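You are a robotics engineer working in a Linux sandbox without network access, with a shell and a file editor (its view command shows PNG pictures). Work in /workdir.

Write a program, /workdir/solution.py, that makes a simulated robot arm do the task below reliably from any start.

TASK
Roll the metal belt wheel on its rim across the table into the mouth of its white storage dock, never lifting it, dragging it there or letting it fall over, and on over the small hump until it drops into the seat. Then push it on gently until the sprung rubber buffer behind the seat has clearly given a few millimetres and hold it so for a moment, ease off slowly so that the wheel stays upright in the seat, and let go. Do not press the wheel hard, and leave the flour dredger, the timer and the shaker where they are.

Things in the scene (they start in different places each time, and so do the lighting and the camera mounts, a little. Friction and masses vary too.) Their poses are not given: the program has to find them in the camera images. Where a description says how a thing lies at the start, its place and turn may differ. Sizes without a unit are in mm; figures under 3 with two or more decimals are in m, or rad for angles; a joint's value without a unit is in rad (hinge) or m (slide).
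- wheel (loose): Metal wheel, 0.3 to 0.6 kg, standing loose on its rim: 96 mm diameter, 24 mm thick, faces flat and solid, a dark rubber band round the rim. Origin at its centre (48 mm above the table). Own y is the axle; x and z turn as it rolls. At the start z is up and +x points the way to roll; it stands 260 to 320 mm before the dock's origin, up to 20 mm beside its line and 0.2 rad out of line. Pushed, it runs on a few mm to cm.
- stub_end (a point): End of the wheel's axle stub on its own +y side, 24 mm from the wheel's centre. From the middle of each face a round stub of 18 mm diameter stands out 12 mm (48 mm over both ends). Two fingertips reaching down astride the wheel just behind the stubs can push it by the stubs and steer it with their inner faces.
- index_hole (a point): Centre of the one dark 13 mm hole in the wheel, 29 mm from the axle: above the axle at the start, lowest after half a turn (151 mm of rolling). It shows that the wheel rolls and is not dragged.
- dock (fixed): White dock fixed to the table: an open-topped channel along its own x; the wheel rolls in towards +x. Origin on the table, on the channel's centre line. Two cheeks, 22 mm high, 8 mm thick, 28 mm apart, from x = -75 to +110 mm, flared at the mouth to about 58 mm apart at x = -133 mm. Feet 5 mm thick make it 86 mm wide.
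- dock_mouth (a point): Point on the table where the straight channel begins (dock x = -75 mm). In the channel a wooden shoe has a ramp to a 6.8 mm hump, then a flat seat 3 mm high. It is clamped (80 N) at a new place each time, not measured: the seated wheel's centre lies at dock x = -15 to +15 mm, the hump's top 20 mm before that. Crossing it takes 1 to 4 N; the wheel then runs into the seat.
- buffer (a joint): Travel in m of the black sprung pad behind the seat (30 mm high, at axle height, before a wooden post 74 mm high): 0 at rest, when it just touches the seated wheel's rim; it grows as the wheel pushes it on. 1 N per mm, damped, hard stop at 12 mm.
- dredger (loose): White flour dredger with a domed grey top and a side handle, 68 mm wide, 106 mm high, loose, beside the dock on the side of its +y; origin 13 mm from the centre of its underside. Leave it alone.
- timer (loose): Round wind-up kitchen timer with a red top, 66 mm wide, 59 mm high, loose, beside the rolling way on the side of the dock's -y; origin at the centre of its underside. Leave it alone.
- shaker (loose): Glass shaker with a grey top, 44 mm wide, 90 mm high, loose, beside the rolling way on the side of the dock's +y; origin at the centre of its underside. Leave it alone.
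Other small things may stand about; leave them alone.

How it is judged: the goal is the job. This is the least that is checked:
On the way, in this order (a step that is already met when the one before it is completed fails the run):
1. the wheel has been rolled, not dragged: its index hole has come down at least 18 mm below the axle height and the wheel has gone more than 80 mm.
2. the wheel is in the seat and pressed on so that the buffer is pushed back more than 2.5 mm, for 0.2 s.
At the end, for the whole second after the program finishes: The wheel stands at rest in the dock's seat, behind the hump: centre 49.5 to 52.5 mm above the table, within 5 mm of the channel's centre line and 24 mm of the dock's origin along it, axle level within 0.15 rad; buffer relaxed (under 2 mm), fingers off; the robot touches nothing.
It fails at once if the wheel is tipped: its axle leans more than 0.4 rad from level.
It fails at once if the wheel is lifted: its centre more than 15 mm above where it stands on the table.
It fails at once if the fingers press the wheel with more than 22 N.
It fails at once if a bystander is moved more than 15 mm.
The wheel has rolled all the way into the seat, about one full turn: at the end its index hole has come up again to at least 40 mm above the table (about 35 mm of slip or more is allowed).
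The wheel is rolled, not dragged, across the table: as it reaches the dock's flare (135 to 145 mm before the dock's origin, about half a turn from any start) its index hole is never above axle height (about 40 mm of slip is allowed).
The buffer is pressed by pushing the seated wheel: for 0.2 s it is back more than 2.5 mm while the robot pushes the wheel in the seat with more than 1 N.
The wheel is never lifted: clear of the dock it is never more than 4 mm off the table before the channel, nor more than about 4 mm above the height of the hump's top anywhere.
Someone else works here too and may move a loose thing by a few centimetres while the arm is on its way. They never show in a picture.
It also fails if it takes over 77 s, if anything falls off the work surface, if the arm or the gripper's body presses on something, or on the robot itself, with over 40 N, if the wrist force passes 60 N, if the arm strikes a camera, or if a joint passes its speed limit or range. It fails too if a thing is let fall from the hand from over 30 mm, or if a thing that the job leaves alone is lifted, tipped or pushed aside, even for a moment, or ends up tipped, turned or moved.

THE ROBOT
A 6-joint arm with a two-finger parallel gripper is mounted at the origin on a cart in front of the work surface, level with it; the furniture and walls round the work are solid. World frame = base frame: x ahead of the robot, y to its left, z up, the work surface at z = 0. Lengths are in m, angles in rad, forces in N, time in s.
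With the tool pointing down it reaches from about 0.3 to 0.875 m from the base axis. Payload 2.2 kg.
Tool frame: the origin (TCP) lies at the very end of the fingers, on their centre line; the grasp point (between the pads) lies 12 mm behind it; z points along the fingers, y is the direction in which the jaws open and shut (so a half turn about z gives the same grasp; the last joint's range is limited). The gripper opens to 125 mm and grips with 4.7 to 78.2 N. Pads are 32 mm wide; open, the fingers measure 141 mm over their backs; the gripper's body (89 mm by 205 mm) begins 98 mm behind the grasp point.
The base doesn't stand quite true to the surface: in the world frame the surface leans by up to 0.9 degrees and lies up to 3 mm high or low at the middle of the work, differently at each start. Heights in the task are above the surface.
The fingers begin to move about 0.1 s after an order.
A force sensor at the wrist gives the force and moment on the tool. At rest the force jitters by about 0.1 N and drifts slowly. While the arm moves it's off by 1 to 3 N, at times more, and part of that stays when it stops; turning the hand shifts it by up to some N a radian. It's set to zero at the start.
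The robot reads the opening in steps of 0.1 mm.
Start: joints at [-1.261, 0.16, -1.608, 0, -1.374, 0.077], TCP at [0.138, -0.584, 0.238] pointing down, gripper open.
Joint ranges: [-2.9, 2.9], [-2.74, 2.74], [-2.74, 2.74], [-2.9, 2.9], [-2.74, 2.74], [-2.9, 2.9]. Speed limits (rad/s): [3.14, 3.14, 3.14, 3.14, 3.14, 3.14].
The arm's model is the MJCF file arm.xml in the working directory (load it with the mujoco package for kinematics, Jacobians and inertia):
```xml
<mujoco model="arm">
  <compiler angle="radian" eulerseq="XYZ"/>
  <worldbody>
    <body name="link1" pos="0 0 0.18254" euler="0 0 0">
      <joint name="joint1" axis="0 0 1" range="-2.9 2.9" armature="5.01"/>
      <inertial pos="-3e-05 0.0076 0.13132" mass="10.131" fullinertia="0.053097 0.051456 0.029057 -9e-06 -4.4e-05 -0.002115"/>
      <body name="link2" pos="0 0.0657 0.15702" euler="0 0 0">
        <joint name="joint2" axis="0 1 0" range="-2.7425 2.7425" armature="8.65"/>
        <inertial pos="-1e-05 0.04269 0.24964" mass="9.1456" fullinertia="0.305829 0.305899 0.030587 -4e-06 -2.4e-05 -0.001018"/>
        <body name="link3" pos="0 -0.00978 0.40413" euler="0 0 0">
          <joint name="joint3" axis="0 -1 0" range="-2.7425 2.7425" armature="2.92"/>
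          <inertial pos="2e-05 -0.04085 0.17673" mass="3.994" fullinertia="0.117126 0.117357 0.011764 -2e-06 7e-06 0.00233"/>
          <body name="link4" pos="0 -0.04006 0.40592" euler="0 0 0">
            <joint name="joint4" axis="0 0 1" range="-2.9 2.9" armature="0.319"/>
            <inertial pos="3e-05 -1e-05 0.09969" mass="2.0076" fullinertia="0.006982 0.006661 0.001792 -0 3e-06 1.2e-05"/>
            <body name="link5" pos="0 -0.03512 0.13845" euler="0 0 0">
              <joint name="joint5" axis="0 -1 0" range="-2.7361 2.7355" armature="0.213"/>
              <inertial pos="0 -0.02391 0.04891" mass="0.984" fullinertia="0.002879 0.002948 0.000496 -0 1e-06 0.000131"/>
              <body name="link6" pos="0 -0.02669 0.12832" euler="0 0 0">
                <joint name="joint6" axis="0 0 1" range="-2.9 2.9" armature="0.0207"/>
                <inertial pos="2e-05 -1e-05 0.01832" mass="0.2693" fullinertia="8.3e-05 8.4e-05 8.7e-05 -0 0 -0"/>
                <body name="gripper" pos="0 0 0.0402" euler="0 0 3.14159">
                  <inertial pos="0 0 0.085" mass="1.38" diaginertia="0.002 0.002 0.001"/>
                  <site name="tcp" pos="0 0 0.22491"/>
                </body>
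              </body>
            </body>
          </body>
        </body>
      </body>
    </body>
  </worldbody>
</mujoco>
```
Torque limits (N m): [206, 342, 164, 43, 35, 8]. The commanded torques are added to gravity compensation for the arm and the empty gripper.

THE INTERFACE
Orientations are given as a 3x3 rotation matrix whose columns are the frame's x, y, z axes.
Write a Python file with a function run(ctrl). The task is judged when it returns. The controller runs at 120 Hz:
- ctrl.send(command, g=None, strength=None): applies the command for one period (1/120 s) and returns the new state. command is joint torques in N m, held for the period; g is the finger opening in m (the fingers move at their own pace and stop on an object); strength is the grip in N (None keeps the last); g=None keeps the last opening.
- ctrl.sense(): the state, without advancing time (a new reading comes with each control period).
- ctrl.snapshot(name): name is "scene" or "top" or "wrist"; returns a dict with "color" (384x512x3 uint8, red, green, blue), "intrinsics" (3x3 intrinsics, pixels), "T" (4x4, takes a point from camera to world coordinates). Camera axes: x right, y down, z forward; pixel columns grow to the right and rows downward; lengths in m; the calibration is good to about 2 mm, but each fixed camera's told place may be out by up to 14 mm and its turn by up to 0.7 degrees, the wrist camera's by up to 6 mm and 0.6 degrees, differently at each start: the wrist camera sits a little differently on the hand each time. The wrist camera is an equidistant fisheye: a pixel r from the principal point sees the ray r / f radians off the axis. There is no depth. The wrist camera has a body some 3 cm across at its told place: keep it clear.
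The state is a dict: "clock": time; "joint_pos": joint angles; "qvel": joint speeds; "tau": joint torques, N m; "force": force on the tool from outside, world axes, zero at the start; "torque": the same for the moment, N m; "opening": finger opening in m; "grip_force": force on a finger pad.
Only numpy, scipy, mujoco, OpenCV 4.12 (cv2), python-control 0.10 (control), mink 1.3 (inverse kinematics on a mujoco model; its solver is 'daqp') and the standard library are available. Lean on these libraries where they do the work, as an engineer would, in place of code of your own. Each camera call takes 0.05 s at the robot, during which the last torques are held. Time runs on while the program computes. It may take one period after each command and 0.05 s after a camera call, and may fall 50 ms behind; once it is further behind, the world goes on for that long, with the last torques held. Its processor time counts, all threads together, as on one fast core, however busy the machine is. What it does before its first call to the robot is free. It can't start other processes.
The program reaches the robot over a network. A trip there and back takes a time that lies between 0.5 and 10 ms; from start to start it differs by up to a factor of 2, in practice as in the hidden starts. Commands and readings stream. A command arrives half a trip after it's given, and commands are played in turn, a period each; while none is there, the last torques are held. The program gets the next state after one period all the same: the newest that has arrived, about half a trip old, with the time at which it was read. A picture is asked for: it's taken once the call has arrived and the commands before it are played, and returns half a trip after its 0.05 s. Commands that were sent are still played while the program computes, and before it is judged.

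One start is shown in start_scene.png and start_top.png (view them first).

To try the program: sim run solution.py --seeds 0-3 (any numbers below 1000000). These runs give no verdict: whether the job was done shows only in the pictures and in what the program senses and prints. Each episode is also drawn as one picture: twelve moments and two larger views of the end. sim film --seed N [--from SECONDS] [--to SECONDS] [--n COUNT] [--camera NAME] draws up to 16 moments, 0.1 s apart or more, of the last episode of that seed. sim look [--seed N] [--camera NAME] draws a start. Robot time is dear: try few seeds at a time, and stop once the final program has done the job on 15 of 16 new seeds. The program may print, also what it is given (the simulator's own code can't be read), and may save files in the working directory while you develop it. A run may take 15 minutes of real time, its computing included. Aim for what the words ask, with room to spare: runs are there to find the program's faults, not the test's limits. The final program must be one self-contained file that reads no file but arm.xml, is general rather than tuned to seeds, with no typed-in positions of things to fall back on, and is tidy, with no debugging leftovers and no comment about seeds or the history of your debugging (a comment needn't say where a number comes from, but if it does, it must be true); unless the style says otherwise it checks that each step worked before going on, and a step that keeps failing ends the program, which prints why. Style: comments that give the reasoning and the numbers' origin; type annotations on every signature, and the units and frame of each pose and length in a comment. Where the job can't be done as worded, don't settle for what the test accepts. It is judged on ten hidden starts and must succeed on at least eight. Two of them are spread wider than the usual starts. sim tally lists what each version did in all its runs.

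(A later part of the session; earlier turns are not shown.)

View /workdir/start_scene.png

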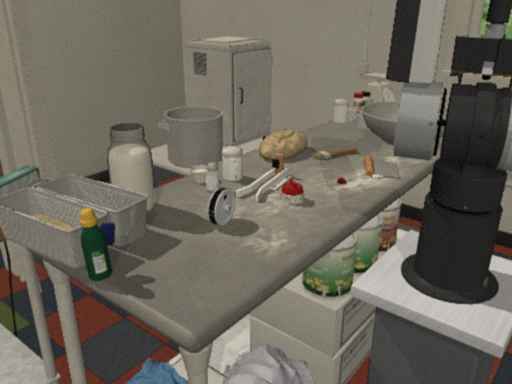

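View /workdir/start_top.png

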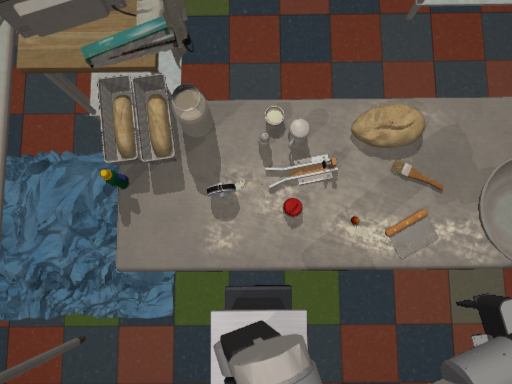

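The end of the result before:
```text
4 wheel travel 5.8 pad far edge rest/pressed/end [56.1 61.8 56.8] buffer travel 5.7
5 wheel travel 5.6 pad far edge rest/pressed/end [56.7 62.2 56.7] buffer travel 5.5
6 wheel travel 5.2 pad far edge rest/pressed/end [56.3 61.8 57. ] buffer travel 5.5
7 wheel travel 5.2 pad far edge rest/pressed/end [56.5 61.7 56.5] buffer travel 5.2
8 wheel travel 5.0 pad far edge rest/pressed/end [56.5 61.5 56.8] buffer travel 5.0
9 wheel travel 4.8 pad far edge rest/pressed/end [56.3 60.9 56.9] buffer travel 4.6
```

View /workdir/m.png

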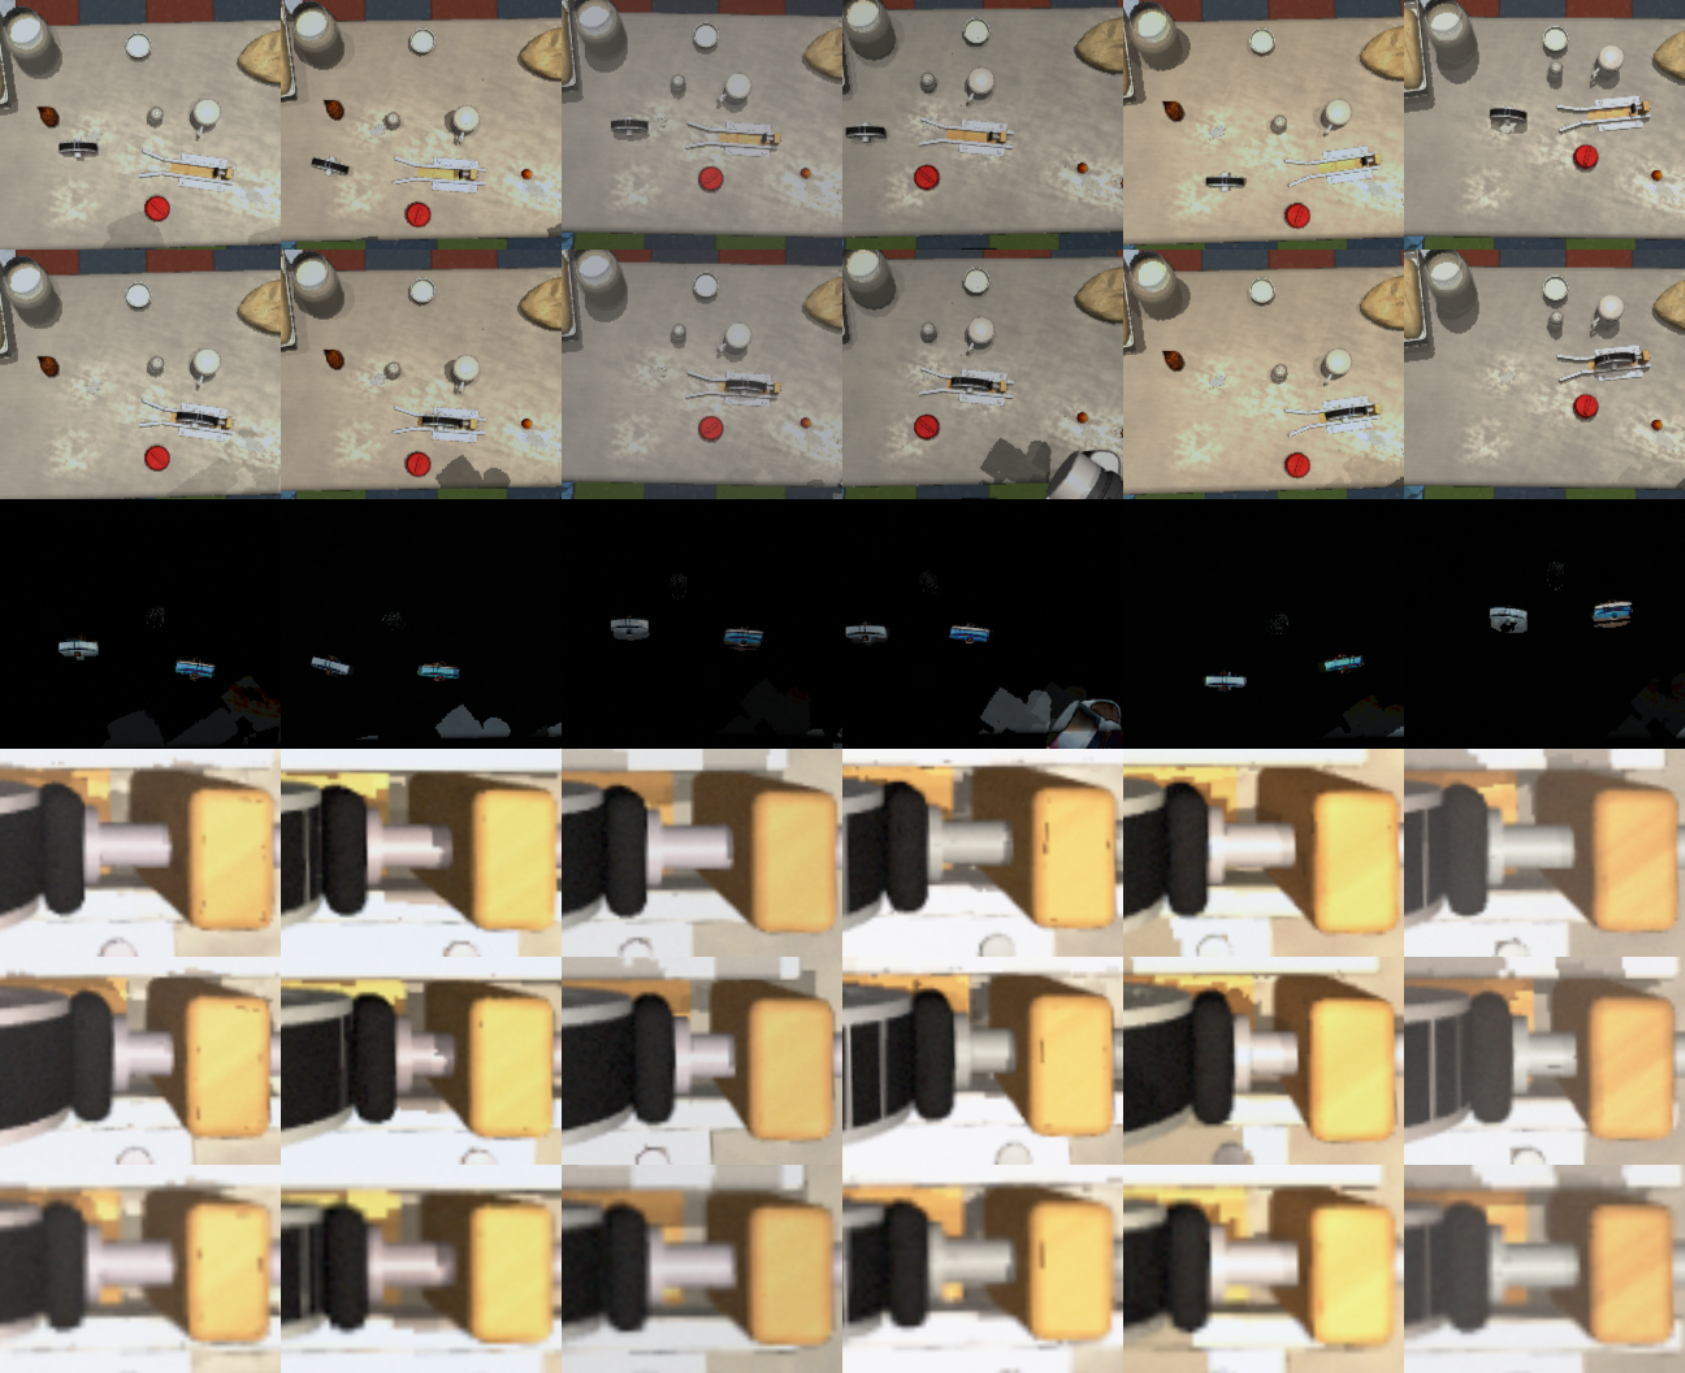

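```bash
cd /workdir; python - <<'E'
import pickle,cv2,numpy as np
for s in (4,7,9):
    L,P,D=pickle.load(open(f'data/s{s}.pkl','rb'))
    for a,b in ((1,-1),(-2,-1)):
        d=cv2.absdiff(P[a]['color'],P[b]['color']).max(2)[125:178,245:290]; print(s,a,b,(d>25).sum(),end=' | ')
    print()
s=open('solution.py').read()
s=s.replace("PRESS_TRAVEL = 0.0040","PRESS_TRAVEL = 0.0037").replace("travel < 0.0035","travel < 0.0033")
open('solution.py','w').write(s)
E
cat > dev/fault.txt <<'E'

_s=Job.look_for_wheel; _t=Job.track_wheel; _sv=Job.survey; _n=dict(look=0,ramp=0,press=0,sv=0)
def _look(self):
    _s(self); _n['look']+=1
    if _n['look']==3: raise StepFailed('injected on the way down')
def _track(self,*a,**k):
    if self.arm.place[0]>self.seat-.04 and _n['ramp']<3: _n['ramp']+=1; raise StepFailed('injected on the ramp')
    if self.arm.load()>6 and _n['press']<1: _n['press']+=1; raise StepFailed('injected in the press')
    return _t(self,*a,**k)
def _survey(self):
    _sv(self); _n['sv']+=1
    if _n['sv']==1: raise StepFailed('injected in survey')
if MODE==0: Job.look_for_wheel=_look; Job.survey=_survey
else: Job.track_wheel=_track
E
(cat solution.py; echo MODE=0; cat dev/fault.txt) > dev/f0.py; (cat solution.py; echo MODE=1; cat dev/fault.txt) > dev/f1.py; sim run dev/f0.py --seeds 145; sim run dev/f1.py --seeds 130; awk 'length>100{print FILENAME": "FNR}' solution.py
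```

```bash
cd /workdir; sed -n 1,330p solution.py
```

```bash
cd /workdir; sed -n '331,$p' solution.py
```

```text
4 1 -1 9 | 4 -2 -1 1440 | 
7 1 -1 0 | 7 -2 -1 2239 | 
9 1 -1 52 | 9 -2 -1 1451 | 
seed 145: ran (71.26 s, 0.41 s of it while the program computed)
  peaks (forces smoothed over 0.04 s; joint_speed as a share of its limit): {'wrist_N': 10.21, 'joint_speed': 0.62}
  printed:
    dock at [ 0.6224 -0.1342 -0.0026] m, yaw -1.687 rad; seat at 11.8 mm
    finding the dock, try 1: injected in survey
    dock at [ 0.6224 -0.1342 -0.0025] m, yaw -1.687 rad; seat at 12.3 mm
    rolling the wheel in, try 1: injected on the way down
    astride the wheel at [-279.7   -9.2] mm, -0.094 rad out of line
    seated at [11.6  0.1 52.2] mm after 292 mm, with -2 mm of slip
    pressed 4.8 mm with 7.9 N
    left at [11.3  0.3 50.5] mm, leaning -0.004 rad
    done after 69.9 s
seed 145 drawn, picture: /workdir/pics/film_14_145.png
1 run
seed 130: ran (38.58 s, 0.24 s of it while the program computed)
  peaks (forces smoothed over 0.04 s; joint_speed as a share of its limit): {'wrist_N': 3.03, 'joint_speed': 0.61}
  printed:
    dock at [ 6.124e-01 -2.694e-01 -4.000e-04] m, yaw -1.607 rad; seat at 8.8 mm
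    astride the wheel at [-292.7  -19.3] mm, 0.087 rad out of line
    rolling the wheel in, try 1: injected on the ramp
    rolling the wheel in, try 2: the wheel does not fit the picture (11% of its outline)
    rolling the wheel in, try 3: the wheel does not fit the picture (10% of its outline)
    stopped: rolling the wheel in failed 3 times
seed 130 drawn, picture: /workdir/pics/film_15_130.png
1 run
solution.py: 186
```

```text
"""Roll the belt wheel into its dock, press it against the buffer, and let go.

The top camera finds the dock roughly. Three wrist pictures then fix the dock, the
table's plane and the wrist camera's mount together. The fingers go down astride the
wheel behind its stubs and, never gripping it, push and steer it under the wrist
camera's eye. The buffer is pressed by force, and its travel is checked by sight.

Units: m, rad, s, N. Image positions are in pixels. A "pose" is a 4x4 matrix;
a_from_b takes points from frame b to frame a. Frames:
  world   the robot's base.
  dock    origin on the table, x along the channel, z square to the table.
  tool    origin at the fingertips, z along the fingers, x towards the wrist camera.
  wheel   origin at its centre, y the axle, x the way it rolls (it does not spin).
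A "place" is (x, y, z, yaw) of the downward-pointing hand in the dock frame (in the
world frame until the dock is found). Its x and y are those of the point STUB_REACH
ahead of the fingertips, where the axle is when pushed; its z is the fingertips'.
"""
from collections.abc import Callable, Sequence
from dataclasses import dataclass, replace
from functools import partial
from typing import Any

import cv2
import mink
import mujoco
import numpy as np
from scipy.optimize import approx_fprime

Array = np.ndarray

# Sizes from the task's description, m.
WHEEL_RADIUS = 0.048
WHEEL_THICKNESS = 0.024
STUB_RADIUS = 0.009
PAD_HALF_WIDTH = 0.016
STUB_REACH = PAD_HALF_WIDTH + STUB_RADIUS  # fingers' centre line to the pushed axle
FULL_OPENING = 0.125
CHEEK_INNER, CHEEK_OUTER, CHEEK_HEIGHT = 0.014, 0.022, 0.022  # dock |y|, |y|, z
FLARE_X, MOUTH_X, DOCK_END_X = -0.133, -0.075, 0.110  # dock x
FLARE_SPREAD = 0.015  # each cheek stands this much further out at FLARE_X
FOOT_OUTER, FOOT_HEIGHT = 0.043, 0.005  # dock |y|, z
SEAT_HEIGHT, HUMP_HEIGHT = 0.003, 0.0068  # dock z
SEAT_SPREAD = 0.015  # the seated centre is within this of the dock's origin
HUMP_TO_SEAT = 0.020
START_X = -0.290  # dock x: middle of the stretch in which to look for the wheel

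# Sizes measured in wrist pictures, m.
FOOT_X = (-0.030, 0.090)  # dock x of the feet's ends
DOCK_ROUNDING = 0.0006  # the dock's rounded edges show this far inside its stated sizes
PAD_SEEN_HALF_WIDTH = 0.0154  # likewise for the pads
BAND_HALF_WIDTH = 0.009  # the wheel's dark band
SHOE_TO_SEAT = 0.0585  # foot of the wooden ramp to the seated wheel's centre
MARK_PITCH = np.pi / 2  # rad between the pairs of light marks on the band

# Choices.
LOOK_HEIGHT = 0.135  # m, fingertips above the table: 29 mm over the dredger
PUSH_HEIGHT = 0.037  # m, 15 mm over the cheeks and 11 mm under the axle
STRADDLE_OPENING = 0.056  # m, wider than the stubs, so nothing is under the fingers
GUIDE_OPENING = WHEEL_THICKNESS + 0.0025  # m, steers the wheel but cannot pinch it
RELEASE_OPENING = 0.038  # m, clear of the wheel but no wider than it need be
STAND_OFF = 0.008  # m, gap behind the stubs on the way down and up
ROLL_SPEED, HUMP_SPEED, PRESS_SPEED = 0.020, 0.012, 0.002  # m/s
PRESS_TRAVEL = 0.0037  # m; the hand then settles about 1 mm further on
PRESS_FORCE = 13.0  # N at most; friction at rim and stubs makes it 2 to 3 N per mm
FORCE_LIMIT = 18.0  # N, short of the 22 N allowed
SLIP_LIMIT = 0.020  # m, beyond which the wheel counts as dragged
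TRIES = 3

PERIOD = 1 / 120  # s
TOOL_DOWN = np.diag([1.0, -1.0, -1.0, 1.0])


class StepFailed(Exception):
    """A step's check did not pass; the message says why."""


def pose(x: float = 0.0, y: float = 0.0, z: float = 0.0,
         roll: float = 0.0, pitch: float = 0.0, yaw: float = 0.0) -> Array:
    """Pose from a shift (m) and turns (rad) about the parent's x, then y, then z."""
    out, quaternion, matrix = np.eye(4), np.empty(4), np.empty(9)
    mujoco.mju_euler2Quat(quaternion, [roll, pitch, yaw], "XYZ")
    mujoco.mju_quat2Mat(matrix, quaternion)
    out[:3, :3] = matrix.reshape(3, 3)
    out[:3, 3] = x, y, z
    return out


def transform(a_from_b: Array, points: Array) -> Array:
    """Points (..., 3; m) of frame b, in frame a."""
    return points @ a_from_b[:3, :3].T + a_from_b[:3, 3]


def heading(yaw: float) -> Array:
    """Unit vector (x, y) of a yaw (rad)."""
    return np.array([np.cos(yaw), np.sin(yaw)])


def yaw_of(a_from_b: Array) -> float:
    """Yaw (rad) of frame b's x axis in frame a."""
    return float(np.arctan2(a_from_b[1, 0], a_from_b[0, 0]))


# ---------------------------------------------------------------------------- pictures

@dataclass
class Picture:
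    """A camera image with what is needed to project into it."""

    color: Array  # red, green, blue
    intrinsics: Array  # pixels
    fisheye: bool
    world_from_camera: Array  # pose, m
    world_from_tool: Array  # pose when the picture was taken, m
    opening: float  # m

    def corrected(self, told_from_true: Array) -> "Picture":
        """The same picture, with the camera moved by a pose given in its told frame."""
        return replace(self, world_from_camera=self.world_from_camera @ told_from_true)

    def project(self, points: Array) -> Array:
        """Pixels (..., 2) of camera-frame points (..., 3; m)."""
        if self.fisheye:
            radius = np.hypot(points[..., 0], points[..., 1]) + 1e-12
            scale = np.arctan2(radius, points[..., 2]) / radius
        else:
            scale = 1 / points[..., 2]
        focal, centre = np.diag(self.intrinsics)[:2], self.intrinsics[:2, 2]
        return points[..., :2] * scale[..., None] * focal + centre

    def sample(self, pixels: Array) -> Array:
        """Colours (rows, columns, 3) at pixels (rows, columns, 2)."""
        return cv2.remap(self.color, pixels.astype(np.float32), None, cv2.INTER_LINEAR,
                         borderMode=cv2.BORDER_REPLICATE).astype(np.float32)

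    def colours_at(self, world_points: Array) -> Array:
        """Colours seen at world points (rows, columns, 3; m)."""
        camera_from_world = np.linalg.inv(self.world_from_camera)
        return self.sample(self.project(transform(camera_from_world, world_points)))

    def hidden(self, points: Array) -> Array:
        """Which camera-frame points (n, 3; m) are behind the fingers or the hand."""
        tool_from_camera = np.linalg.inv(self.world_from_tool) @ self.world_from_camera
        eye = tool_from_camera[:3, 3]
        rays = transform(tool_from_camera, points) - eye + 1e-12
        # Tool-frame boxes (m) round what the wrist camera sees of the hand.
        inner, outer = self.opening / 2 - 0.001, self.opening / 2 + 0.014
        boxes = np.array([[[-0.018, inner, -0.115], [0.018, outer, 0.002]],
                          [[-0.018, -outer, -0.115], [0.018, -inner, 0.002]],
                          [[-0.500, -0.110, -0.300], [0.0165, 0.110, -0.113]]])
        cuts = (boxes[:, :, None] - eye) / rays
        enter, leave = cuts.min(axis=1).max(axis=2), cuts.max(axis=1).min(axis=2)
        return ((enter < leave) & (enter < 1) & (leave > 0)).any(axis=0)


def woodiness(colours: Array) -> Array:
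    """How orange each colour is. A ratio, so that shadows change it little."""
    return (colours[..., 0] - colours[..., 2]) / (colours.sum(axis=-1) + 30)


def log_brightness(colours: Array) -> Array:
    """Brightness on a scale on which contrast is the same in light and in shade."""
    return np.log(colours.mean(axis=-1) + 10)


def grid(x_range: Sequence[float], y_range: Sequence[float], cell: float) -> list[Array]:
    """x and y (m) of the cells of a map; x grows with the column, y with the row."""
    return list(np.meshgrid(np.arange(*x_range, cell), np.arange(*y_range, cell)))


def search_plane(picture: Picture, world_from_plane: Array, radius: float, cell: float,
                 yaws: Array, score_of: Callable[[Array, float], Array]) -> tuple[Array, float]:
    """The best world pose and score of a thing within radius (m) of a plane's origin.

    The picture is laid out on the plane in cells (m) as three maps: log blue, woodiness,
    and blackness of things under 36 mm wide (the band, but not floor tiles or most
    shadows). score_of(maps, cell) rates each cell as the origin of the thing lying along
    the rows; it is given the maps turned by each of the yaws (rad).
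    """
    x, y = grid((-radius, radius), (-radius, radius), cell)
    cells = np.dstack([x, y, 0 * x])
    colours = picture.colours_at(transform(world_from_plane, cells))
    square = np.ones((round(0.018 / cell) * 2 + 1,) * 2)
    black = cv2.morphologyEx(log_brightness(colours), cv2.MORPH_BLACKHAT, square)
    if picture.fisheye:  # the fingers are thin and black too
        camera_from_plane = np.linalg.inv(picture.world_from_camera) @ world_from_plane
        black[picture.hidden(transform(camera_from_plane, cells.reshape(-1, 3))).reshape(x.shape)] = 0
    maps = np.dstack([np.log(colours[..., 2] + 10), woodiness(colours), np.clip(black - 0.3, 0, 1)])
    best_pose, best_score = world_from_plane, -np.inf
    for yaw in yaws:
        turn = cv2.getRotationMatrix2D((radius / cell, radius / cell), np.degrees(yaw), 1.0)
        turned = cv2.warpAffine(maps, turn, x.shape, borderMode=cv2.BORDER_REPLICATE)
        _, peak, _, at = cv2.minMaxLoc(score_of(turned, cell))
        if peak > best_score:
            best_pose = world_from_plane @ pose(yaw=yaw) @ pose(*(np.array(at) * cell - radius))
            best_score = peak
    return best_pose, best_score


def correlate(seen: Array, pattern: Array, x: Array, y: Array) -> Array:
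    """Correlation of a map with a pattern drawn on the grid x, y, by its origin's cell."""
    inner = cv2.matchTemplate(seen, pattern.astype(np.float32), cv2.TM_CCOEFF_NORMED)
    row, column = np.abs(y[:, 0]).argmin(), np.abs(x[0]).argmin()
    return np.pad(inner, ((row, x.shape[0] - 1 - row), (column, x.shape[1] - 1 - column)))


def dock_score(maps: Array, cell: float) -> Array:
    """For search_plane: likeness (up to 1) to a white dock with a wooden strip in it."""
    x, y = grid((-0.144, 0.121), (-0.056, 0.057), cell)  # the dock with a rim of table
    side = np.abs(y) - FLARE_SPREAD * np.clip((x - MOUTH_X) / (FLARE_X - MOUTH_X), 0, None)
    cheeks = (side > CHEEK_INNER) & (side < CHEEK_OUTER) & (x > FLARE_X) & (x < DOCK_END_X)
    feet = (side > CHEEK_INNER) & (side < FOOT_OUTER) & (x > FOOT_X[0]) & (x < FOOT_X[1])
    shoe = (side < CHEEK_INNER) & (x > -SHOE_TO_SEAT) & (x < DOCK_END_X)
    return (correlate(maps[..., 0], 1.0 * (cheeks | feet) - shoe, x, y)
            + correlate(maps[..., 1], shoe - 0.3 * (cheeks | feet), x, y)) / 2


def band_score(maps: Array, cell: float) -> Array:
    """For search_plane: how much of a band's outline is thin and black (up to 1)."""
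    return cv2.blur(maps[..., 2], (round(0.040 / cell) * 2 + 1, round(0.008 / cell) * 2 + 1))


def wheel_score(maps: Array, cell: float) -> Array:
    """For search_plane: likeness (up to 2) to the band from above, a black bar."""
    x, y = grid((-0.060, 0.061), (-0.020, 0.021), cell)
    bar = (np.abs(x) < 0.043) & (np.abs(y) < BAND_HALF_WIDTH)
    return correlate(maps[..., 0], -1.0 * bar, x, y) + band_score(maps, cell)


def layout_score(maps: Array, cell: float) -> Array:
    """For search_plane: likeness (up to 1.5) to a dock with a wheel before its mouth.

    From afar the dock alone looks the same end for end, and much like a wooden handle.
    """
    leeway = np.ones((round(0.100 / cell), round(0.140 / cell)))  # across and along, m
    wheel_near = cv2.dilate(np.minimum(band_score(maps, cell), 0.5), leeway)
    behind = round(-START_X / cell)
    return dock_score(maps, cell) + np.pad(wheel_near[:, :-behind], ((0, 0), (behind, 0)))


def search_table(picture: Picture) -> Array:
    """Rough world pose of the dock in a picture of the whole table."""
    # The search covers the table in front of the robot, to beyond the arm's reach.
    found, score = search_plane(picture, pose(x=0.55, z=CHEEK_HEIGHT / 2), 0.55, 0.004,
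                                np.arange(-np.pi, np.pi, 0.07), layout_score)
    if score < 0.7:
        raise StepFailed(f"no dock and wheel in the top picture (best score {score:.2f})")
    return found @ pose(z=-CHEEK_HEIGHT / 2)


def search_wheel(picture: Picture, world_from_dock: Array, near: Array) -> Array:
    """Rough wheel state (see wheel_pose) within some 0.1 m of near (dock x, y; m)."""
    # The band is matched at a height between that of its top and that of its ends.
    found, _ = search_plane(picture, world_from_dock @ pose(*near, 0.08), 0.15, 0.002,
                            np.arange(-0.7, 0.71, 0.04), wheel_score)
    dock_from_wheel = np.linalg.inv(world_from_dock) @ found
    return np.array([*dock_from_wheel[:2, 3], WHEEL_RADIUS, 0.0, yaw_of(dock_from_wheel)])


# ------------------------------------------------------------------------ edge fitting
# An outline is an array (n, 3, 3) in a thing's own frame. Each of its n entries holds a
# point on an edge (m), the edge's direction, and the direction to its brighter side.

def straight_edge(start: Sequence[float], end: Sequence[float], brighter: Sequence[float],
                  spacing: float) -> Array:
    """Outline of a straight edge (m), with a point about every spacing (m)."""
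    span = np.subtract(end, start)
    length = np.linalg.norm(span)
    count = max(2, round(length / spacing))
    points = start + np.outer((np.arange(count) + 0.5) / count, span)
    return np.stack(np.broadcast_arrays(points, span / length, np.array(brighter)), axis=1)


def finger_outline(opening: float) -> Array:
    """Tool-frame edges of the black pads, at an opening (m), against the table."""
    edges = []
    for side in (-1, 1):
        x, y = PAD_SEEN_HALF_WIDTH, side * opening / 2
        edges += [straight_edge((x - 0.002, y, 0), (0.002 - x, y, 0), (0, -side, 0), 0.002),
                  straight_edge((-x, y, -0.003), (-x, y, -0.035), (-1, 0, 0), 0.003),
                  straight_edge((x, y + side * 0.001, 0), (x, y + side * 0.006, 0),
                                (1, 0, 0), 0.001)]
    return np.concatenate(edges)


def dock_outline(eye: Array) -> Array:
    """Dock-frame top edges of the white parts, for a camera at eye (dock frame, m).

    Only edges whose wall faces away from the camera are kept: where a wall shows, the
    light decides whether its top or its bottom makes the stronger edge.
    """
    edges = []
    for side in (-1, 1):
        inner, outer, foot = side * CHEEK_INNER, side * CHEEK_OUTER, side * FOOT_OUTER
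        spread, top = side * FLARE_SPREAD, CHEEK_HEIGHT
        inward = np.array([FLARE_SPREAD / (FLARE_X - MOUTH_X), -side, 0])
        lines = [((FLARE_X, inner + spread), (MOUTH_X, inner), top, -inward),
                 ((FLARE_X, outer + spread), (MOUTH_X, outer), top, inward),
                 ((MOUTH_X, inner), (0.030, inner), top, (0, side, 0)),
                 ((MOUTH_X, outer), (FOOT_X[0] - 0.005, outer), top, (0, -side, 0)),
                 ((FOOT_X[0], foot), (FOOT_X[1], foot), FOOT_HEIGHT, (0, -side, 0))]
        edges += [straight_edge((*a, z), (*b, z), bright, 0.004) for a, b, z, bright in lines]
        ends = [((FOOT_X[0], outer + side * 0.006), (FOOT_X[0], foot), FOOT_HEIGHT, (1, 0, 0)),
                ((FOOT_X[1], outer + side * 0.006), (FOOT_X[1], foot), FOOT_HEIGHT, (-1, 0, 0)),
                ((DOCK_END_X, inner), (DOCK_END_X, outer), top, (-1, 0, 0))]
        edges += [straight_edge((*a, z), (*b, z), bright, 0.002) for a, b, z, bright in ends]
    outline = np.concatenate(edges)
    outline[:, 0] += DOCK_ROUNDING * outline[:, 2]
    return outline[np.sum((eye - outline[:, 0]) * outline[:, 2], axis=1) > 0]


def wheel_outline(eye: Array, with_front: bool) -> Array:
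    """Wheel-frame edges of the dark band, for a camera at eye (wheel frame, m).

    These are its two sides, and where it curves out of sight at the back and the front.
    """
    facing = np.arctan2(eye[0], eye[2])  # angles run from the wheel's top, forwards
    visible = np.arccos(WHEEL_RADIUS / np.hypot(eye[0], eye[2]))
    angles = facing + np.linspace(-0.8, 0.8, 30) * visible
    radial = np.c_[np.sin(angles), 0 * angles, np.cos(angles)]
    edges = []
    for side in (-1, 1):
        axial = np.array([0.0, side, 0.0])
        edges.append(np.stack(np.broadcast_arrays(
            WHEEL_RADIUS * radial + BAND_HALF_WIDTH * axial, np.cross(radial, axial), axial), 1))
        out = np.array([np.sin(facing + side * visible), 0, np.cos(facing + side * visible)])
        across = 0.8 * BAND_HALF_WIDTH * axial
        if side < 0 or with_front:
            edges.append(straight_edge(WHEEL_RADIUS * out - across, WHEEL_RADIUS * out + across,
                                       out, 0.0015))
    return np.concatenate(edges)
```

```text


@dataclass
class Matches:
    """Outline points with the image edges found next to them."""

    picture: Picture
    points: Array  # (n, 3), the thing's own frame, m
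    pixels: Array  # (n, 2), where the edge was found
    normals: Array  # (n, 2), unit vectors across the edge in the image
    sought: int  # how many points were looked for

    def misses(self, camera_from_thing: Array) -> Array:
        """Pixels by which the points miss their edges, were the thing at this pose."""
        projected = self.picture.project(transform(camera_from_thing, self.points))
        return np.sum((projected - self.pixels) * self.normals, axis=1)


def match_edges(picture: Picture, camera_from_thing: Array, outline: Array, reach: float,
                contrast: float) -> Matches:
    """Look up to reach (pixels) across each edge for a step in log brightness > contrast.

    The blue channel is used: it best tells the dock's white from wood and from flour.
    """
    def pixels_of(points: Array) -> Array:
        return picture.project(transform(camera_from_thing, points))

    points = outline[:, 0]
    pixels = pixels_of(points)
    along, brighter = (pixels_of(points + 1e-4 * outline[:, i]) - pixels for i in (1, 2))
    along /= np.linalg.norm(along, axis=1, keepdims=True)
    normals = along[:, ::-1] * [1, -1]
    normals *= np.sign(np.sum(normals * brighter, axis=1, keepdims=True))
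    steps = np.arange(-reach - 2, reach + 2.1, 0.5)
    lines = pixels[:, None] + steps[:, None] * normals[:, None]
    profile = np.mean([picture.sample(lines + k * along[:, None])[..., 2] for k in (-1, 0, 1)], 0)
    # The ratio picks the edge, in light or shade; the plain slope places it without bias.
    # Light lines thinner than 2.5 pixels, like the marks on the band, are not edges.
    level = np.log(cv2.morphologyEx(profile, cv2.MORPH_OPEN, np.ones((1, 5))) + 10)
    ratio = level[:, 6:-2] - level[:, 2:-6]
    window = ratio.argmax(axis=1)[:, None] + np.arange(1, 8)
    weights = np.clip(np.take_along_axis(np.diff(profile), window, 1), 1e-3, None) ** 2
    offsets = np.sum(weights * (steps[window] + 0.25), axis=1) / weights.sum(axis=1)
    found = ratio.max(axis=1) > contrast
    return Matches(picture, points[found], (pixels + offsets[:, None] * normals)[found],
                   normals[found], len(points))


def match_visible(picture: Picture, camera_from_thing: Array,
                  outline_for: Callable[[Array], Array], reach: float, contrast: float) -> Matches:
    """match_edges for the part of a thing's outline that the hand does not hide."""
    outline = outline_for(np.linalg.inv(camera_from_thing)[:3, 3])
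    outline = outline[~picture.hidden(transform(camera_from_thing, outline[:, 0]))]
    if len(outline) == 0:
        raise StepFailed("the hand hides what was to be measured")
    return match_edges(picture, camera_from_thing, outline, reach, contrast)


def fit_edges(matches: Sequence[Matches], poses_for: Callable[[Array], Sequence[Array]],
              start: Array, expected: Array, spread: Array) -> tuple[Array, Array]:
    """Fit the unknowns that poses_for turns into one camera_from_thing for each Matches.

    expected and spread are what is known of the unknowns beforehand. Returns them and,
    for each Matches, the share of its points that then lie within a pixel of an edge.
    The misses are linearised once, which is near enough and fits between two commands.
    """
    def misses(unknowns: Array) -> Array:
        return np.concatenate([m.misses(p) for m, p in zip(matches, poses_for(unknowns))])

    at_start, slopes = misses(start), approx_fprime(start, misses, 1e-6).reshape(-1, len(start))
    change = np.zeros_like(start)
    # Edges are good to about half a pixel. Ever tighter Cauchy weights shed the false ones.
    for tolerance in (16, 8, 4, 2, 1, 0.5, 0.5, 0.5):
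        weighted = slopes.T / (1 + ((at_start + slopes @ change) / tolerance) ** 2) / 0.5 ** 2
        change = np.linalg.solve(weighted @ slopes + np.diag(spread ** -2),
                                 (expected - start) / spread ** 2 - weighted @ at_start)
    return start + change, np.array([np.sum(np.abs(m.misses(p)) < 1) / m.sought
                                     for m, p in zip(matches, poses_for(start + change))])


def calibrate(pictures: Sequence[Picture], rough_dock: Array) -> tuple[Array, Array]:
    """Fit the wrist camera's mount and the dock to wrist pictures at several yaws.

    The pads tie the camera to the tool, and turning the hand tells a wrong mount from a
    wrong dock. rough_dock is a world pose. Returns the true camera's pose in the told
    camera's frame, and the dock's world pose.
    """
    told = [np.linalg.inv(p.world_from_camera) for p in pictures]
    # Unknowns: corrections (m, rad) to the mount, then to the dock. Their spreads are
    # about half the task's bounds, and loose for where on the table the dock is.
    spread = np.array([0.003] * 3 + [0.005] * 3 + [0.02, 0.02, 0.003, 0.008, 0.008, 0.1])
    unknowns = np.zeros(12)

    def finger_poses(values: Array) -> list[Array]:
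        undo = np.linalg.inv(pose(*values[:6]))
        return [undo @ t @ p.world_from_tool for t, p in zip(told, pictures)]

    def dock_poses(values: Array) -> list[Array]:
        undo, dock = np.linalg.inv(pose(*values[:6])), rough_dock @ pose(*values[6:])
        return [undo @ t @ dock for t in told]

    def finger_matches(reach: float) -> list[Matches]:
        return [match_edges(p, at, finger_outline(p.opening), reach, 0.5)
                for p, at in zip(pictures, finger_poses(unknowns))]

    for reach in (14, 6):  # the told mount can be 12 pixels out at the fingertips
        unknowns, _ = fit_edges(finger_matches(reach), finger_poses, unknowns, 0 * spread, spread)
    corrected = pictures[-1].corrected(pose(*unknowns[:6]))
    found, _ = search_plane(corrected, rough_dock @ pose(z=CHEEK_HEIGHT / 2), 0.19, 0.0016,
                            np.arange(-0.15, 0.151, 0.015), dock_score)
    rough_dock = found @ pose(z=-CHEEK_HEIGHT / 2)
    for reach in (5, 3, 2):
        matches = finger_matches(2) + [match_visible(p, at, dock_outline, reach, 0.06)
                                       for p, at in zip(pictures, dock_poses(unknowns))]
        unknowns, shares = fit_edges(matches, lambda v: finger_poses(v) + dock_poses(v),
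                                     unknowns, 0 * spread, spread)
    if shares.min() < 0.5:
        raise StepFailed(f"pads and dock do not fit the wrist pictures (shares {shares.round(2)})")
    return pose(*unknowns[:6]), rough_dock @ pose(*unknowns[6:])


def wheel_pose(wheel: Array) -> Array:
    """dock_from_wheel for a wheel state: x, y, z (m), lean, yaw (rad) in the dock frame."""
    return pose(*wheel[:3], roll=wheel[3], yaw=wheel[4])


def fit_wheel(picture: Picture, world_from_dock: Array, guess: Array,
              reaches: Sequence[float]) -> Array:
    """Wheel state (x, y, z, lean, yaw; dock frame) in a wrist picture, from a guess at it.

    There is one round for each reach (pixels). The guess's height is trusted to 2 mm.
    """
    camera_from_dock = np.linalg.inv(picture.world_from_camera) @ world_from_dock
    expected = guess * [1, 1, 1, 0, 1]
    spread = np.array([0.02, 0.02, 0.002, 0.02, 0.2])
    # Near the seat the band's front cannot be told from the buffer, which is black too.
    outline_for = partial(wheel_outline, with_front=guess[0] < -SEAT_SPREAD - 0.040)
    wheel, shares = guess, np.zeros(1)
    for reach in reaches:
        matches = match_visible(picture, camera_from_dock @ wheel_pose(wheel), outline_for,
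                                reach, 0.35)
        wheel, shares = fit_edges([matches], lambda v: [camera_from_dock @ wheel_pose(v)],
                                  wheel, expected, spread)
    if shares[0] < 0.55:
        raise StepFailed(f"the wheel does not fit the picture ({shares[0]:.0%} of its outline)")
    return wheel


def band_phase(picture: Picture, world_from_dock: Array, wheel: Array) -> float:
    """How far (rad, modulo MARK_PITCH) the band's light marks have spun from the top."""
    angles, y = grid((0.2 - MARK_PITCH / 2, 0.2 + MARK_PITCH / 2), (-0.1, 0.1), 0.01)
    band = WHEEL_RADIUS * np.dstack([np.sin(angles), y, np.cos(angles)])
    seen = picture.colours_at(transform(world_from_dock @ wheel_pose(wheel), band))
    light = log_brightness(seen.mean(axis=0, keepdims=True))
    lines = cv2.morphologyEx(light, cv2.MORPH_TOPHAT, np.ones((1, 11)))[0]
    marks = np.clip(lines - 0.3 * lines.max(), 0, None)
    cycles = 2 * np.pi / MARK_PITCH
    return float(np.angle(marks @ np.exp(1j * cycles * angles[0])) / cycles)


def find_seat(picture: Picture, world_from_dock: Array) -> float:
    """Dock x (m) of the seated wheel's centre, from where the wooden shoe begins."""
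    cell, run = 0.0005, 10  # m, and the cells averaged on each side of the step
    x, y = grid((-SHOE_TO_SEAT - 0.030, -SHOE_TO_SEAT + 0.030), (-0.006, 0.006), cell)
    colours = picture.colours_at(transform(world_from_dock, np.dstack([x, y, 0 * x])))
    rise = np.convolve(woodiness(colours).mean(axis=0), np.repeat([1, -1], run) / run, "valid")
    seat = float(x[0, rise.argmax() + run] - cell / 2 + SHOE_TO_SEAT)
    if rise.max() < 0.05 or abs(seat) > SEAT_SPREAD + 0.008:
        raise StepFailed("the wooden shoe was not found in the channel")
    return seat


# ----------------------------------------------------------------------------- the arm

class Arm:
    """Torque control of the arm along a path of places, and its cameras."""

    # Dry (N m) and viscous (N m s) joint friction: a little under what test moves showed,
    # since making up for too much of it would set the joints hunting.
    DRY_FRICTION = np.array([3.5, 4.0, 3.1, 0.58, 0.58, 0.13])
    VISCOUS_FRICTION = np.array([2.5, 1.7, 1.4, 0.3, 0.3, 0.18])
    # Test moves also showed springy joints (about 3600, 6100, 2900, 800 and 600 N m/rad
    # for the first five), with the angle read at the link and the speed at the motor.
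    # On a model of that, these gains damp every mode by 0.25 of critical or more.
    STIFFNESS = np.array([2500.0, 4000.0, 1500.0, 300.0, 250.0, 30.0])  # N m/rad
    DAMPING = np.array([250.0, 400.0, 150.0, 16.0, 11.0, 1.0])  # N m s/rad
    INTEGRAL_RATE = 3.0  # 1/s
    TWIST_FADE = 5.0  # 1/s: faster than this the motor is controlled, slower the link

    def __init__(self, ctrl: Any) -> None:
        self.model = mujoco.MjModel.from_xml_path("arm.xml")
        self.model.opt.gravity[:] = 0  # the robot compensates for gravity itself
        self.data = mujoco.MjData(self.model)
        self.reference = mink.Configuration(self.model)
        self.task = mink.FrameTask("tcp", "site", position_cost=1.0, orientation_cost=0.3)
        self.limits = [mink.ConfigurationLimit(self.model, min_distance_from_limits=0.03)]
        self.ctrl = ctrl
        self.state = ctrl.sense()
        self.reference.update(self.state["joint_pos"])
        self.reference_speed = np.zeros(6)  # rad/s
        self.integral = np.zeros(6)  # rad
        self.twist = np.zeros(6)  # recent change in motor angle less link angle, rad
        self.opening = FULL_OPENING  # ordered, m
        self.force = np.zeros(3)  # smoothed, world axes, N
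        self.force_zero = np.zeros(3)
        self.force_limit = 2 * FORCE_LIMIT  # N; the sensor is less true in fast moves
        self.world_from_frame = np.eye(4)  # the frame that places are given in
        self.place = np.zeros(4)
        self.slant = np.zeros(6)  # the tool's offset from its place: a tool-frame twist, m, rad
        self.velocity = np.zeros(4)  # of the place, m/s and rad/s
        self.set_frame(np.eye(4))
        self.mount_correction = np.eye(4)  # true wrist camera in the told one's frame
        self.told_mount = np.eye(4)  # tool_from_camera
        picture = self.photograph("wrist")
        self.told_mount = np.linalg.inv(self.tool_pose()) @ picture.world_from_camera

    def tool_pose(self) -> Array:
        """Measured world pose of the tool."""
        measured = mink.Configuration(self.model, self.state["joint_pos"])
        return measured.get_transform_frame_to_world("tcp", "site").as_matrix()

    def place_of(self, world_from_tool: Array) -> Array:
        """The place that a tool pose amounts to."""
        ahead = np.linalg.inv(self.world_from_frame) @ world_from_tool @ pose(x=STUB_REACH)
        return np.r_[ahead[:3, 3], yaw_of(ahead)]

    def tool_at(self, place: Array) -> mink.SE3:
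        """World pose of the tool at a place."""
        return mink.SE3.from_matrix(self.world_from_frame @ pose(*place[:3], yaw=place[3])
                                    @ pose(x=-STUB_REACH) @ TOOL_DOWN)

    def set_frame(self, world_from_frame: Array) -> None:
        """Give places in this frame from now on. The next move squares the hand up to it."""
        self.world_from_frame = world_from_frame
        tool = self.reference.get_transform_frame_to_world("tcp", "site")
        self.place = self.place_of(tool.as_matrix())
        self.slant = tool.rminus(self.tool_at(self.place))

    def step(self, place: Array, elapsed: float = PERIOD) -> None:
        """One control period towards a place, elapsed (s) after the one before."""
        self.place, before = place, self.state
        self.task.set_target(self.tool_at(place).rplus(self.slant))
        speed = mink.solve_ik(self.reference, [self.task], elapsed, "daqp", damping=1e-9,
                              limits=self.limits)
        error = self.reference.q + speed * (elapsed - PERIOD) - before["joint_pos"]
        self.integral = np.clip(self.integral + self.INTEGRAL_RATE * PERIOD * error, -0.03, 0.03)
        self.data.qpos[:], self.data.qvel[:] = before["joint_pos"], speed
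        self.data.qacc[:] = (speed - self.reference_speed) / elapsed
        mujoco.mj_inverse(self.model, self.data)
        self.reference.integrate_inplace(speed, elapsed)
        self.reference_speed = speed
        torque = (self.data.qfrc_inverse + self.VISCOUS_FRICTION * speed
                  + self.DRY_FRICTION * np.tanh(speed / 0.001)
                  + self.STIFFNESS * (error + self.integral - self.twist)
                  + self.DAMPING * (speed - before["qvel"]))
        self.state = now = self.ctrl.send(torque, g=self.opening, strength=5.0)
        interval = now["clock"] - before["clock"]
        if interval < 2.5 * PERIOD:  # the motor's speed is not known across a longer gap
            self.twist += ((now["qvel"] + before["qvel"]) / 2 * interval
                           - (now["joint_pos"] - before["joint_pos"]))
        self.twist *= 1 - self.TWIST_FADE * PERIOD
        self.force += 0.2 * (now["force"] - self.force)
        if self.load() > self.force_limit:
            raise StepFailed(f"the hand met {self.load():.0f} N")

    def move(self, goal: Sequence[float], speed: float = 0.2) -> None:
        """Minimum-jerk move to a place, at a mean speed (m/s) and 0.9 rad/s at most."""
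< truncated lines 268-283 >
...   for _ in range(max(1, round(duration / PERIOD))):
            self.step(self.place + self.velocity * elapsed, elapsed)
            self.velocity += 0.08 * (velocity - self.velocity)
            elapsed = PERIOD

    def set_opening(self, opening: float) -> None:
        """Set the fingers to an opening (m) and check that they get there."""
        self.opening = opening
        for _ in range(25):
            self.glide(np.zeros(4), 0.1)
            if abs(self.state["opening"] - opening) < 0.0003:
                return
        raise StepFailed(f"the fingers stopped {self.state['opening'] * 1e3:.1f} mm apart")

    def resting_force(self, duration: float) -> Array:
        """Stand still for duration (s); the mean force (N, world axes) meanwhile."""
        readings = []
        for _ in range(round(duration / PERIOD)):
            self.glide(np.zeros(4), PERIOD)
            readings.append(self.state["force"])
        return np.mean(readings, axis=0)

    def load(self) -> float:
        """Size of the force on the hand, N."""
        return float(np.linalg.norm(self.force - self.force_zero))

    def photograph(self, camera: str, moving: bool = False) -> Picture:
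        """Take a picture. At rest, friction alone holds the arm while it is worked on."""
        if not moving:
            self.integral[:] = 0
            self.state = self.ctrl.send(np.zeros(6))
        shot = self.ctrl.snapshot(camera)
        wrist = camera == "wrist"
        return Picture(shot["color"], shot["intrinsics"], wrist,
                       shot["T"] @ self.mount_correction if wrist else shot["T"],
                       shot["T"] @ np.linalg.inv(self.told_mount) if wrist else self.tool_pose(),
                       self.state["opening"])


# ----------------------------------------------------------------------------- the job

class Job:
    """The steps of the job, and what is known so far of the dock and the wheel."""

    def __init__(self, arm: Arm) -> None:
        self.arm = arm
        self.home = arm.place  # world frame; out of the top camera's view of the table
        self.seat = 0.0  # dock x of the seated wheel's centre, m
        self.wheel = np.array([START_X, 0, WHEEL_RADIUS, 0, 0])  # state, see wheel_pose
        self.rest_x = 0.0  # dock x at which the wheel came to rest in the seat, m
        self.phase = 0.0  # of the band's marks when last seen, rad
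        self.travel, self.slip = 0.0, 0.0  # m pushed so far, and how much of it not rolled

    def survey(self) -> None:
        """Find the dock and its seat, and calibrate the wrist camera."""
        arm = self.arm
        rough = search_table(arm.photograph("top"))
        arm.set_frame(rough)
        # The camera goes to three spots (dock x, y) round the dock's middle while the
        # hand turns through half a turn, the way that brings the last joint's angle,
        # which is about the bearing less the hand's yaw, through zero.
        way = np.sign(np.arctan2(rough[1, 3], rough[0, 3]) - yaw_of(rough))
        views = [((0.02, -0.03), way * np.pi), ((-0.02, 0.03), way * np.pi / 2), ((-0.01, 0), 0)]
        offset = (TOOL_DOWN @ arm.told_mount)[:3, 3] - [STUB_REACH, 0, 0]
        pictures = []
        for spot, yaw in views:
            goal = np.r_[spot - transform(pose(yaw=yaw), offset)[:2], LOOK_HEIGHT, yaw]
            if not pictures:  # travel at the starting height, over whatever stands about
                arm.move([*goal[:2], max(arm.place[2], LOOK_HEIGHT), yaw])
            arm.move(goal)
            pictures.append(arm.photograph("wrist"))
        arm.mount_correction, dock = calibrate(pictures, rough)
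        arm.set_frame(dock)
        self.seat = find_seat(pictures[-1].corrected(arm.mount_correction), dock)
        print(f"dock at {dock[:3, 3].round(4)} m, yaw {yaw_of(dock):.3f} rad; "
              f"seat at {self.seat * 1e3:.1f} mm")

    def start_over(self) -> None:
        """Forget the survey and go back to where the hand started."""
        arm = self.arm
        arm.set_frame(np.eye(4))
        arm.mount_correction = np.eye(4)
        arm.move([*arm.place[:2], self.home[2], arm.place[3]])
        arm.move(self.home)

    def standing_height(self, x: float) -> float:
        """About how high (m) the wheel's centre is at dock x (m)."""
        return WHEEL_RADIUS + float(np.interp(
            x - self.seat, [-SHOE_TO_SEAT, -HUMP_TO_SEAT, 0], [0, HUMP_HEIGHT, SEAT_HEIGHT]))

    def look_for_wheel(self) -> None:
        """Find the wheel afresh, wherever it now is near the place it was last seen."""
        picture, dock = self.arm.photograph("wrist"), self.arm.world_from_frame
        guess = search_wheel(picture, dock, self.wheel[:2])
        guess[2] = self.standing_height(guess[0])
        self.wheel = fit_wheel(picture, dock, guess, (12, 5, 2))
        self.phase = band_phase(picture, dock, self.wheel)

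    def track_wheel(self, moving: bool = False, least_x: float = -np.inf) -> Array:
        """Measure the wheel between the fingers; the hand's place in the same picture."""
        arm = self.arm
        picture = arm.photograph("wrist", moving)
        hand = arm.place_of(picture.world_from_tool)
        guess = self.wheel.copy()
        guess[:2] += max(0.0, (hand[:2] - guess[:2]) @ heading(guess[4])) * heading(guess[4])
        guess[0] = max(guess[0], least_x)
        guess[2] = self.standing_height(guess[0])
        wheel = fit_wheel(picture, arm.world_from_frame, guess, (14, 5, 2))
        phase = band_phase(picture, arm.world_from_frame, wheel)
        advance = (wheel[:2] - self.wheel[:2]) @ heading(wheel[4])
        lag = (self.slip + advance) / WHEEL_RADIUS - (phase - self.phase)
        self.slip = WHEEL_RADIUS * ((lag + MARK_PITCH / 2) % MARK_PITCH - MARK_PITCH / 2)
        self.wheel, self.phase, self.travel = wheel, phase, self.travel + advance
        if abs(self.wheel[3]) > 0.15:
            raise StepFailed(f"the wheel leans by {self.wheel[3]:.2f} rad")
        if abs(self.slip) > SLIP_LIMIT:
            raise StepFailed(f"the wheel is being dragged ({self.slip * 1e3:.0f} mm of slip)")
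        return hand

    def level_frame(self) -> None:
        """Tip the dock frame so that the table passes under the wheel just seen.

        The wheel is a longer lever for the table's slope than the dock alone.
        """
        x, _, z = self.wheel[:3]
        if x < FLARE_X:
            self.arm.set_frame(self.arm.world_from_frame @ pose(pitch=(WHEEL_RADIUS - z) / x))
            self.wheel[2] = WHEEL_RADIUS

    def behind_stubs(self, height: float) -> Array:
        """The place astride the wheel, just short of its stubs, at a height (m)."""
        yaw = self.wheel[4]
        return np.r_[self.wheel[:2] - STAND_OFF * heading(yaw), height, yaw]

    def straddle(self) -> None:
        """Bring the fingers down astride the wheel and close them to a loose guide.

        Someone may move the wheel meanwhile, so it is looked at before each stage.
        """
        arm = self.arm
        arm.opening = FULL_OPENING
        arm.move(np.r_[self.wheel[:2] - [0.03, 0], LOOK_HEIGHT, 0.0])
        self.look_for_wheel()
        self.level_frame()
        arm.opening = STRADDLE_OPENING
        # The first stage ends 14 mm over the wheel's top, the second over the stubs.
        for height in (2 * WHEEL_RADIUS + 0.014, 0.070, PUSH_HEIGHT):
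            goal = self.behind_stubs(height)
            arm.move(goal, 0.06)
            self.look_for_wheel()
            shift = self.behind_stubs(height) - goal
            if np.linalg.norm(shift[:2]) > 0.005 or abs(shift[3]) > 0.08:
                raise StepFailed("the wheel was moved while the hand came down")
            arm.force_zero, arm.force_limit = arm.force.copy(), FORCE_LIMIT
        arm.move(self.behind_stubs(PUSH_HEIGHT))
        arm.set_opening(GUIDE_OPENING)
        arm.force_zero = arm.resting_force(0.2)
        self.track_wheel()
        print(f"astride the wheel at {(self.wheel[:2] * 1e3).round(1)} mm, "
              f"{self.wheel[4]:.3f} rad out of line")

    def steering(self, hand: Array, speed: float, cycle: float) -> Array:
        """Velocity of the place for the next cycle (s) of rolling at speed (m/s).

        A wheel cannot move sideways, so the hand stays centred on it and goes the way it
        points, and steers only by turning about the wheel's centre.
        """
        x, y, _, _, yaw = self.wheel
        # Aim at a point on the centre line, the nearer the closer the wheel is to the
        # flare, so that it is in line before its front is between the cheeks.
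        ahead = np.clip(0.35 * (FLARE_X - x), 0.030, 0.055)
        turn = np.clip(np.clip(np.arctan2(-y, ahead), -0.5, 0.5) - yaw, -0.1, 0.1)
        # The pads' rear edges touch only after the hand has turned through this play.
        play = (GUIDE_OPENING - WHEEL_THICKNESS) / 2 / (STUB_REACH + PAD_HALF_WIDTH)
        hand_yaw = yaw + turn + np.clip(0.75 * turn, -play, play)
        if x > MOUTH_X - WHEEL_RADIUS / 2:  # the channel leaves the wheel about 0.05 rad
            hand_yaw = np.clip(np.arctan2(-y, 0.050), -0.04, 0.04)
        left = heading(yaw + np.pi / 2)
        beside = (self.wheel[:2] - hand[:2]) @ left
        # Only part of each error is taken out in a cycle, as the hand answers a little
        # late. The shares were chosen on a kinematic model of the wheel in the fingers.
        return np.r_[speed * heading(yaw + 0.6 * turn) + 0.4 * beside / cycle * left,
                     0.0, 0.7 * (hand_yaw - hand[3]) / cycle]

    def roll(self) -> None:
        """Push the wheel across the table, over the hump and into the seat."""
        arm = self.arm
        drive, cycle = 0.2, 0.25  # s: driving between pictures, and with the picture
        hand, lost = arm.place, 0
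        while arm.place[0] < self.seat - HUMP_TO_SEAT - 0.006:
            speed = np.interp(arm.place[0] - self.seat, [-SHOE_TO_SEAT - 0.02, -SHOE_TO_SEAT],
                              [ROLL_SPEED, HUMP_SPEED])
            if (self.wheel[:2] - hand[:2]) @ heading(hand[3]) > 0.002:
                speed = HUMP_SPEED  # meet the stubs gently, or the wheel runs off
            arm.glide(np.zeros(4) if lost else self.steering(hand, speed, cycle), drive)
            try:
                hand, lost = self.track_wheel(moving=True), 0
            except StepFailed:
                lost += 1
                if lost == TRIES:
                    raise
        # From the hump's top the wheel runs on by itself; the hand stops short of it.
        span = np.array([self.seat - STAND_OFF, 0, PUSH_HEIGHT + SEAT_HEIGHT, 0]) - arm.place
        duration = max(span[0] / HUMP_SPEED, 1.0)
        arm.glide(span / duration, duration)
        arm.glide(np.zeros(4), 0.8)
        self.track_wheel(least_x=self.seat)
        self.rest_x = self.wheel[0]
        if abs(self.rest_x - self.seat) > 0.005:
            raise StepFailed(f"the wheel is {(self.seat - self.rest_x) * 1e3:.0f} mm from the seat")
        print(f"seated at {(self.wheel[:3] * 1e3).round(1)} mm after {self.travel * 1e3:.0f} mm, "
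              f"with {self.slip * 1e3:.0f} mm of slip")

    def press(self) -> None:
        """Push the seated wheel against the buffer and hold it there for a second."""
        arm = self.arm
        arm.move([self.rest_x - 0.003, self.wheel[1], arm.place[2], self.wheel[4]], 0.01)
        arm.force_zero = arm.resting_force(0.3)
        forward = np.array([PRESS_SPEED, 0, 0, 0])
        # The arm gives a little under load, so the wheel's own travel is watched.
        while (self.wheel[0] < self.rest_x + PRESS_TRAVEL and arm.load() < PRESS_FORCE
               and arm.place[0] < self.rest_x + 2 * PRESS_TRAVEL):
            arm.glide(forward, 0.12)
            self.track_wheel(moving=True)
        arm.glide(np.zeros(4), 0.2)
        push = (arm.force_zero - arm.resting_force(1.0)) @ arm.world_from_frame[:3, 0]
        self.track_wheel(moving=True)
        travel = self.wheel[0] - self.rest_x
        print(f"pressed {travel * 1e3:.1f} mm with {push:.1f} N")
        if travel < 0.0033 or push < 3.0:
            raise StepFailed("the buffer did not clearly give")

    def ease_off(self) -> None:
        """Back off slowly, so that the buffer brings the wheel back without flinging it."""
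        arm = self.arm
        arm.force_limit = np.inf  # this is the way to less force
        arm.glide(np.array([-PRESS_SPEED, 0, 0, 0]),
                  (arm.place[0] - self.rest_x + 0.003) / PRESS_SPEED)
        arm.glide(np.zeros(4), 0.3)
        arm.force_limit = FORCE_LIMIT
        self.wheel[0] = self.rest_x

    def withdraw(self) -> None:
        """Back away from the stubs, open the fingers, and go straight up."""
        arm = self.arm
        arm.force_limit = np.inf  # whatever is being pressed, this is the way off it
        arm.glide(np.zeros(4), 0.2)
        if arm.place[2] < LOOK_HEIGHT - 0.001:
            arm.move(arm.place - np.r_[0.005 * heading(arm.place[3]), 0, 0], 0.005)
            arm.opening = max(arm.opening, RELEASE_OPENING)
            arm.glide(np.zeros(4), 0.6)
            arm.move([*arm.place[:2], LOOK_HEIGHT, arm.place[3]], 0.08)
        arm.force_limit = 2 * FORCE_LIMIT

    def check_seated(self) -> None:
        """Check from above that the wheel stands upright in the seat, off the buffer."""
        picture = self.arm.photograph("wrist")
        self.wheel = fit_wheel(picture, self.arm.world_from_frame, self.wheel, (8, 3, 2))
        x, y, _, lean, _ = self.wheel
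        print(f"left at {(self.wheel[:3] * 1e3).round(1)} mm, leaning {lean:.3f} rad")
        if abs(x - self.rest_x) > 0.003 or abs(y) > 0.004 or abs(lean) > 0.1:
            raise StepFailed("the wheel did not stay upright in the seat")

    def attempt(self, name: str, steps: Sequence[Callable[[], None]],
                recover: Callable[[], None]) -> None:
        """Run some steps; if one fails, recover and run them again, TRIES times at most."""
        for number in range(1, TRIES + 1):
            try:
                for step in steps:
                    step()
                return
            except StepFailed as reason:
                print(f"{name}, try {number}: {reason}")
                recover()
        raise StepFailed(f"{name} failed {TRIES} times")


def run(ctrl: Any) -> None:
    """Do the job, or stop with the hand clear and print why not."""
    cv2.setNumThreads(1)  # every thread's time is charged to the program
    job = Job(Arm(ctrl))
    try:
        job.attempt("finding the dock", [job.survey], job.start_over)
        job.attempt("rolling the wheel in", [job.straddle, job.roll], job.withdraw)
        job.attempt("pressing the buffer", [job.press, job.ease_off], job.ease_off)
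        job.withdraw()
        job.check_seated()
        print(f"done after {job.arm.state['clock']:.1f} s")
    except StepFailed as reason:
        job.withdraw()
        print(f"stopped: {reason}")
    ctrl.send(np.zeros(6))
```

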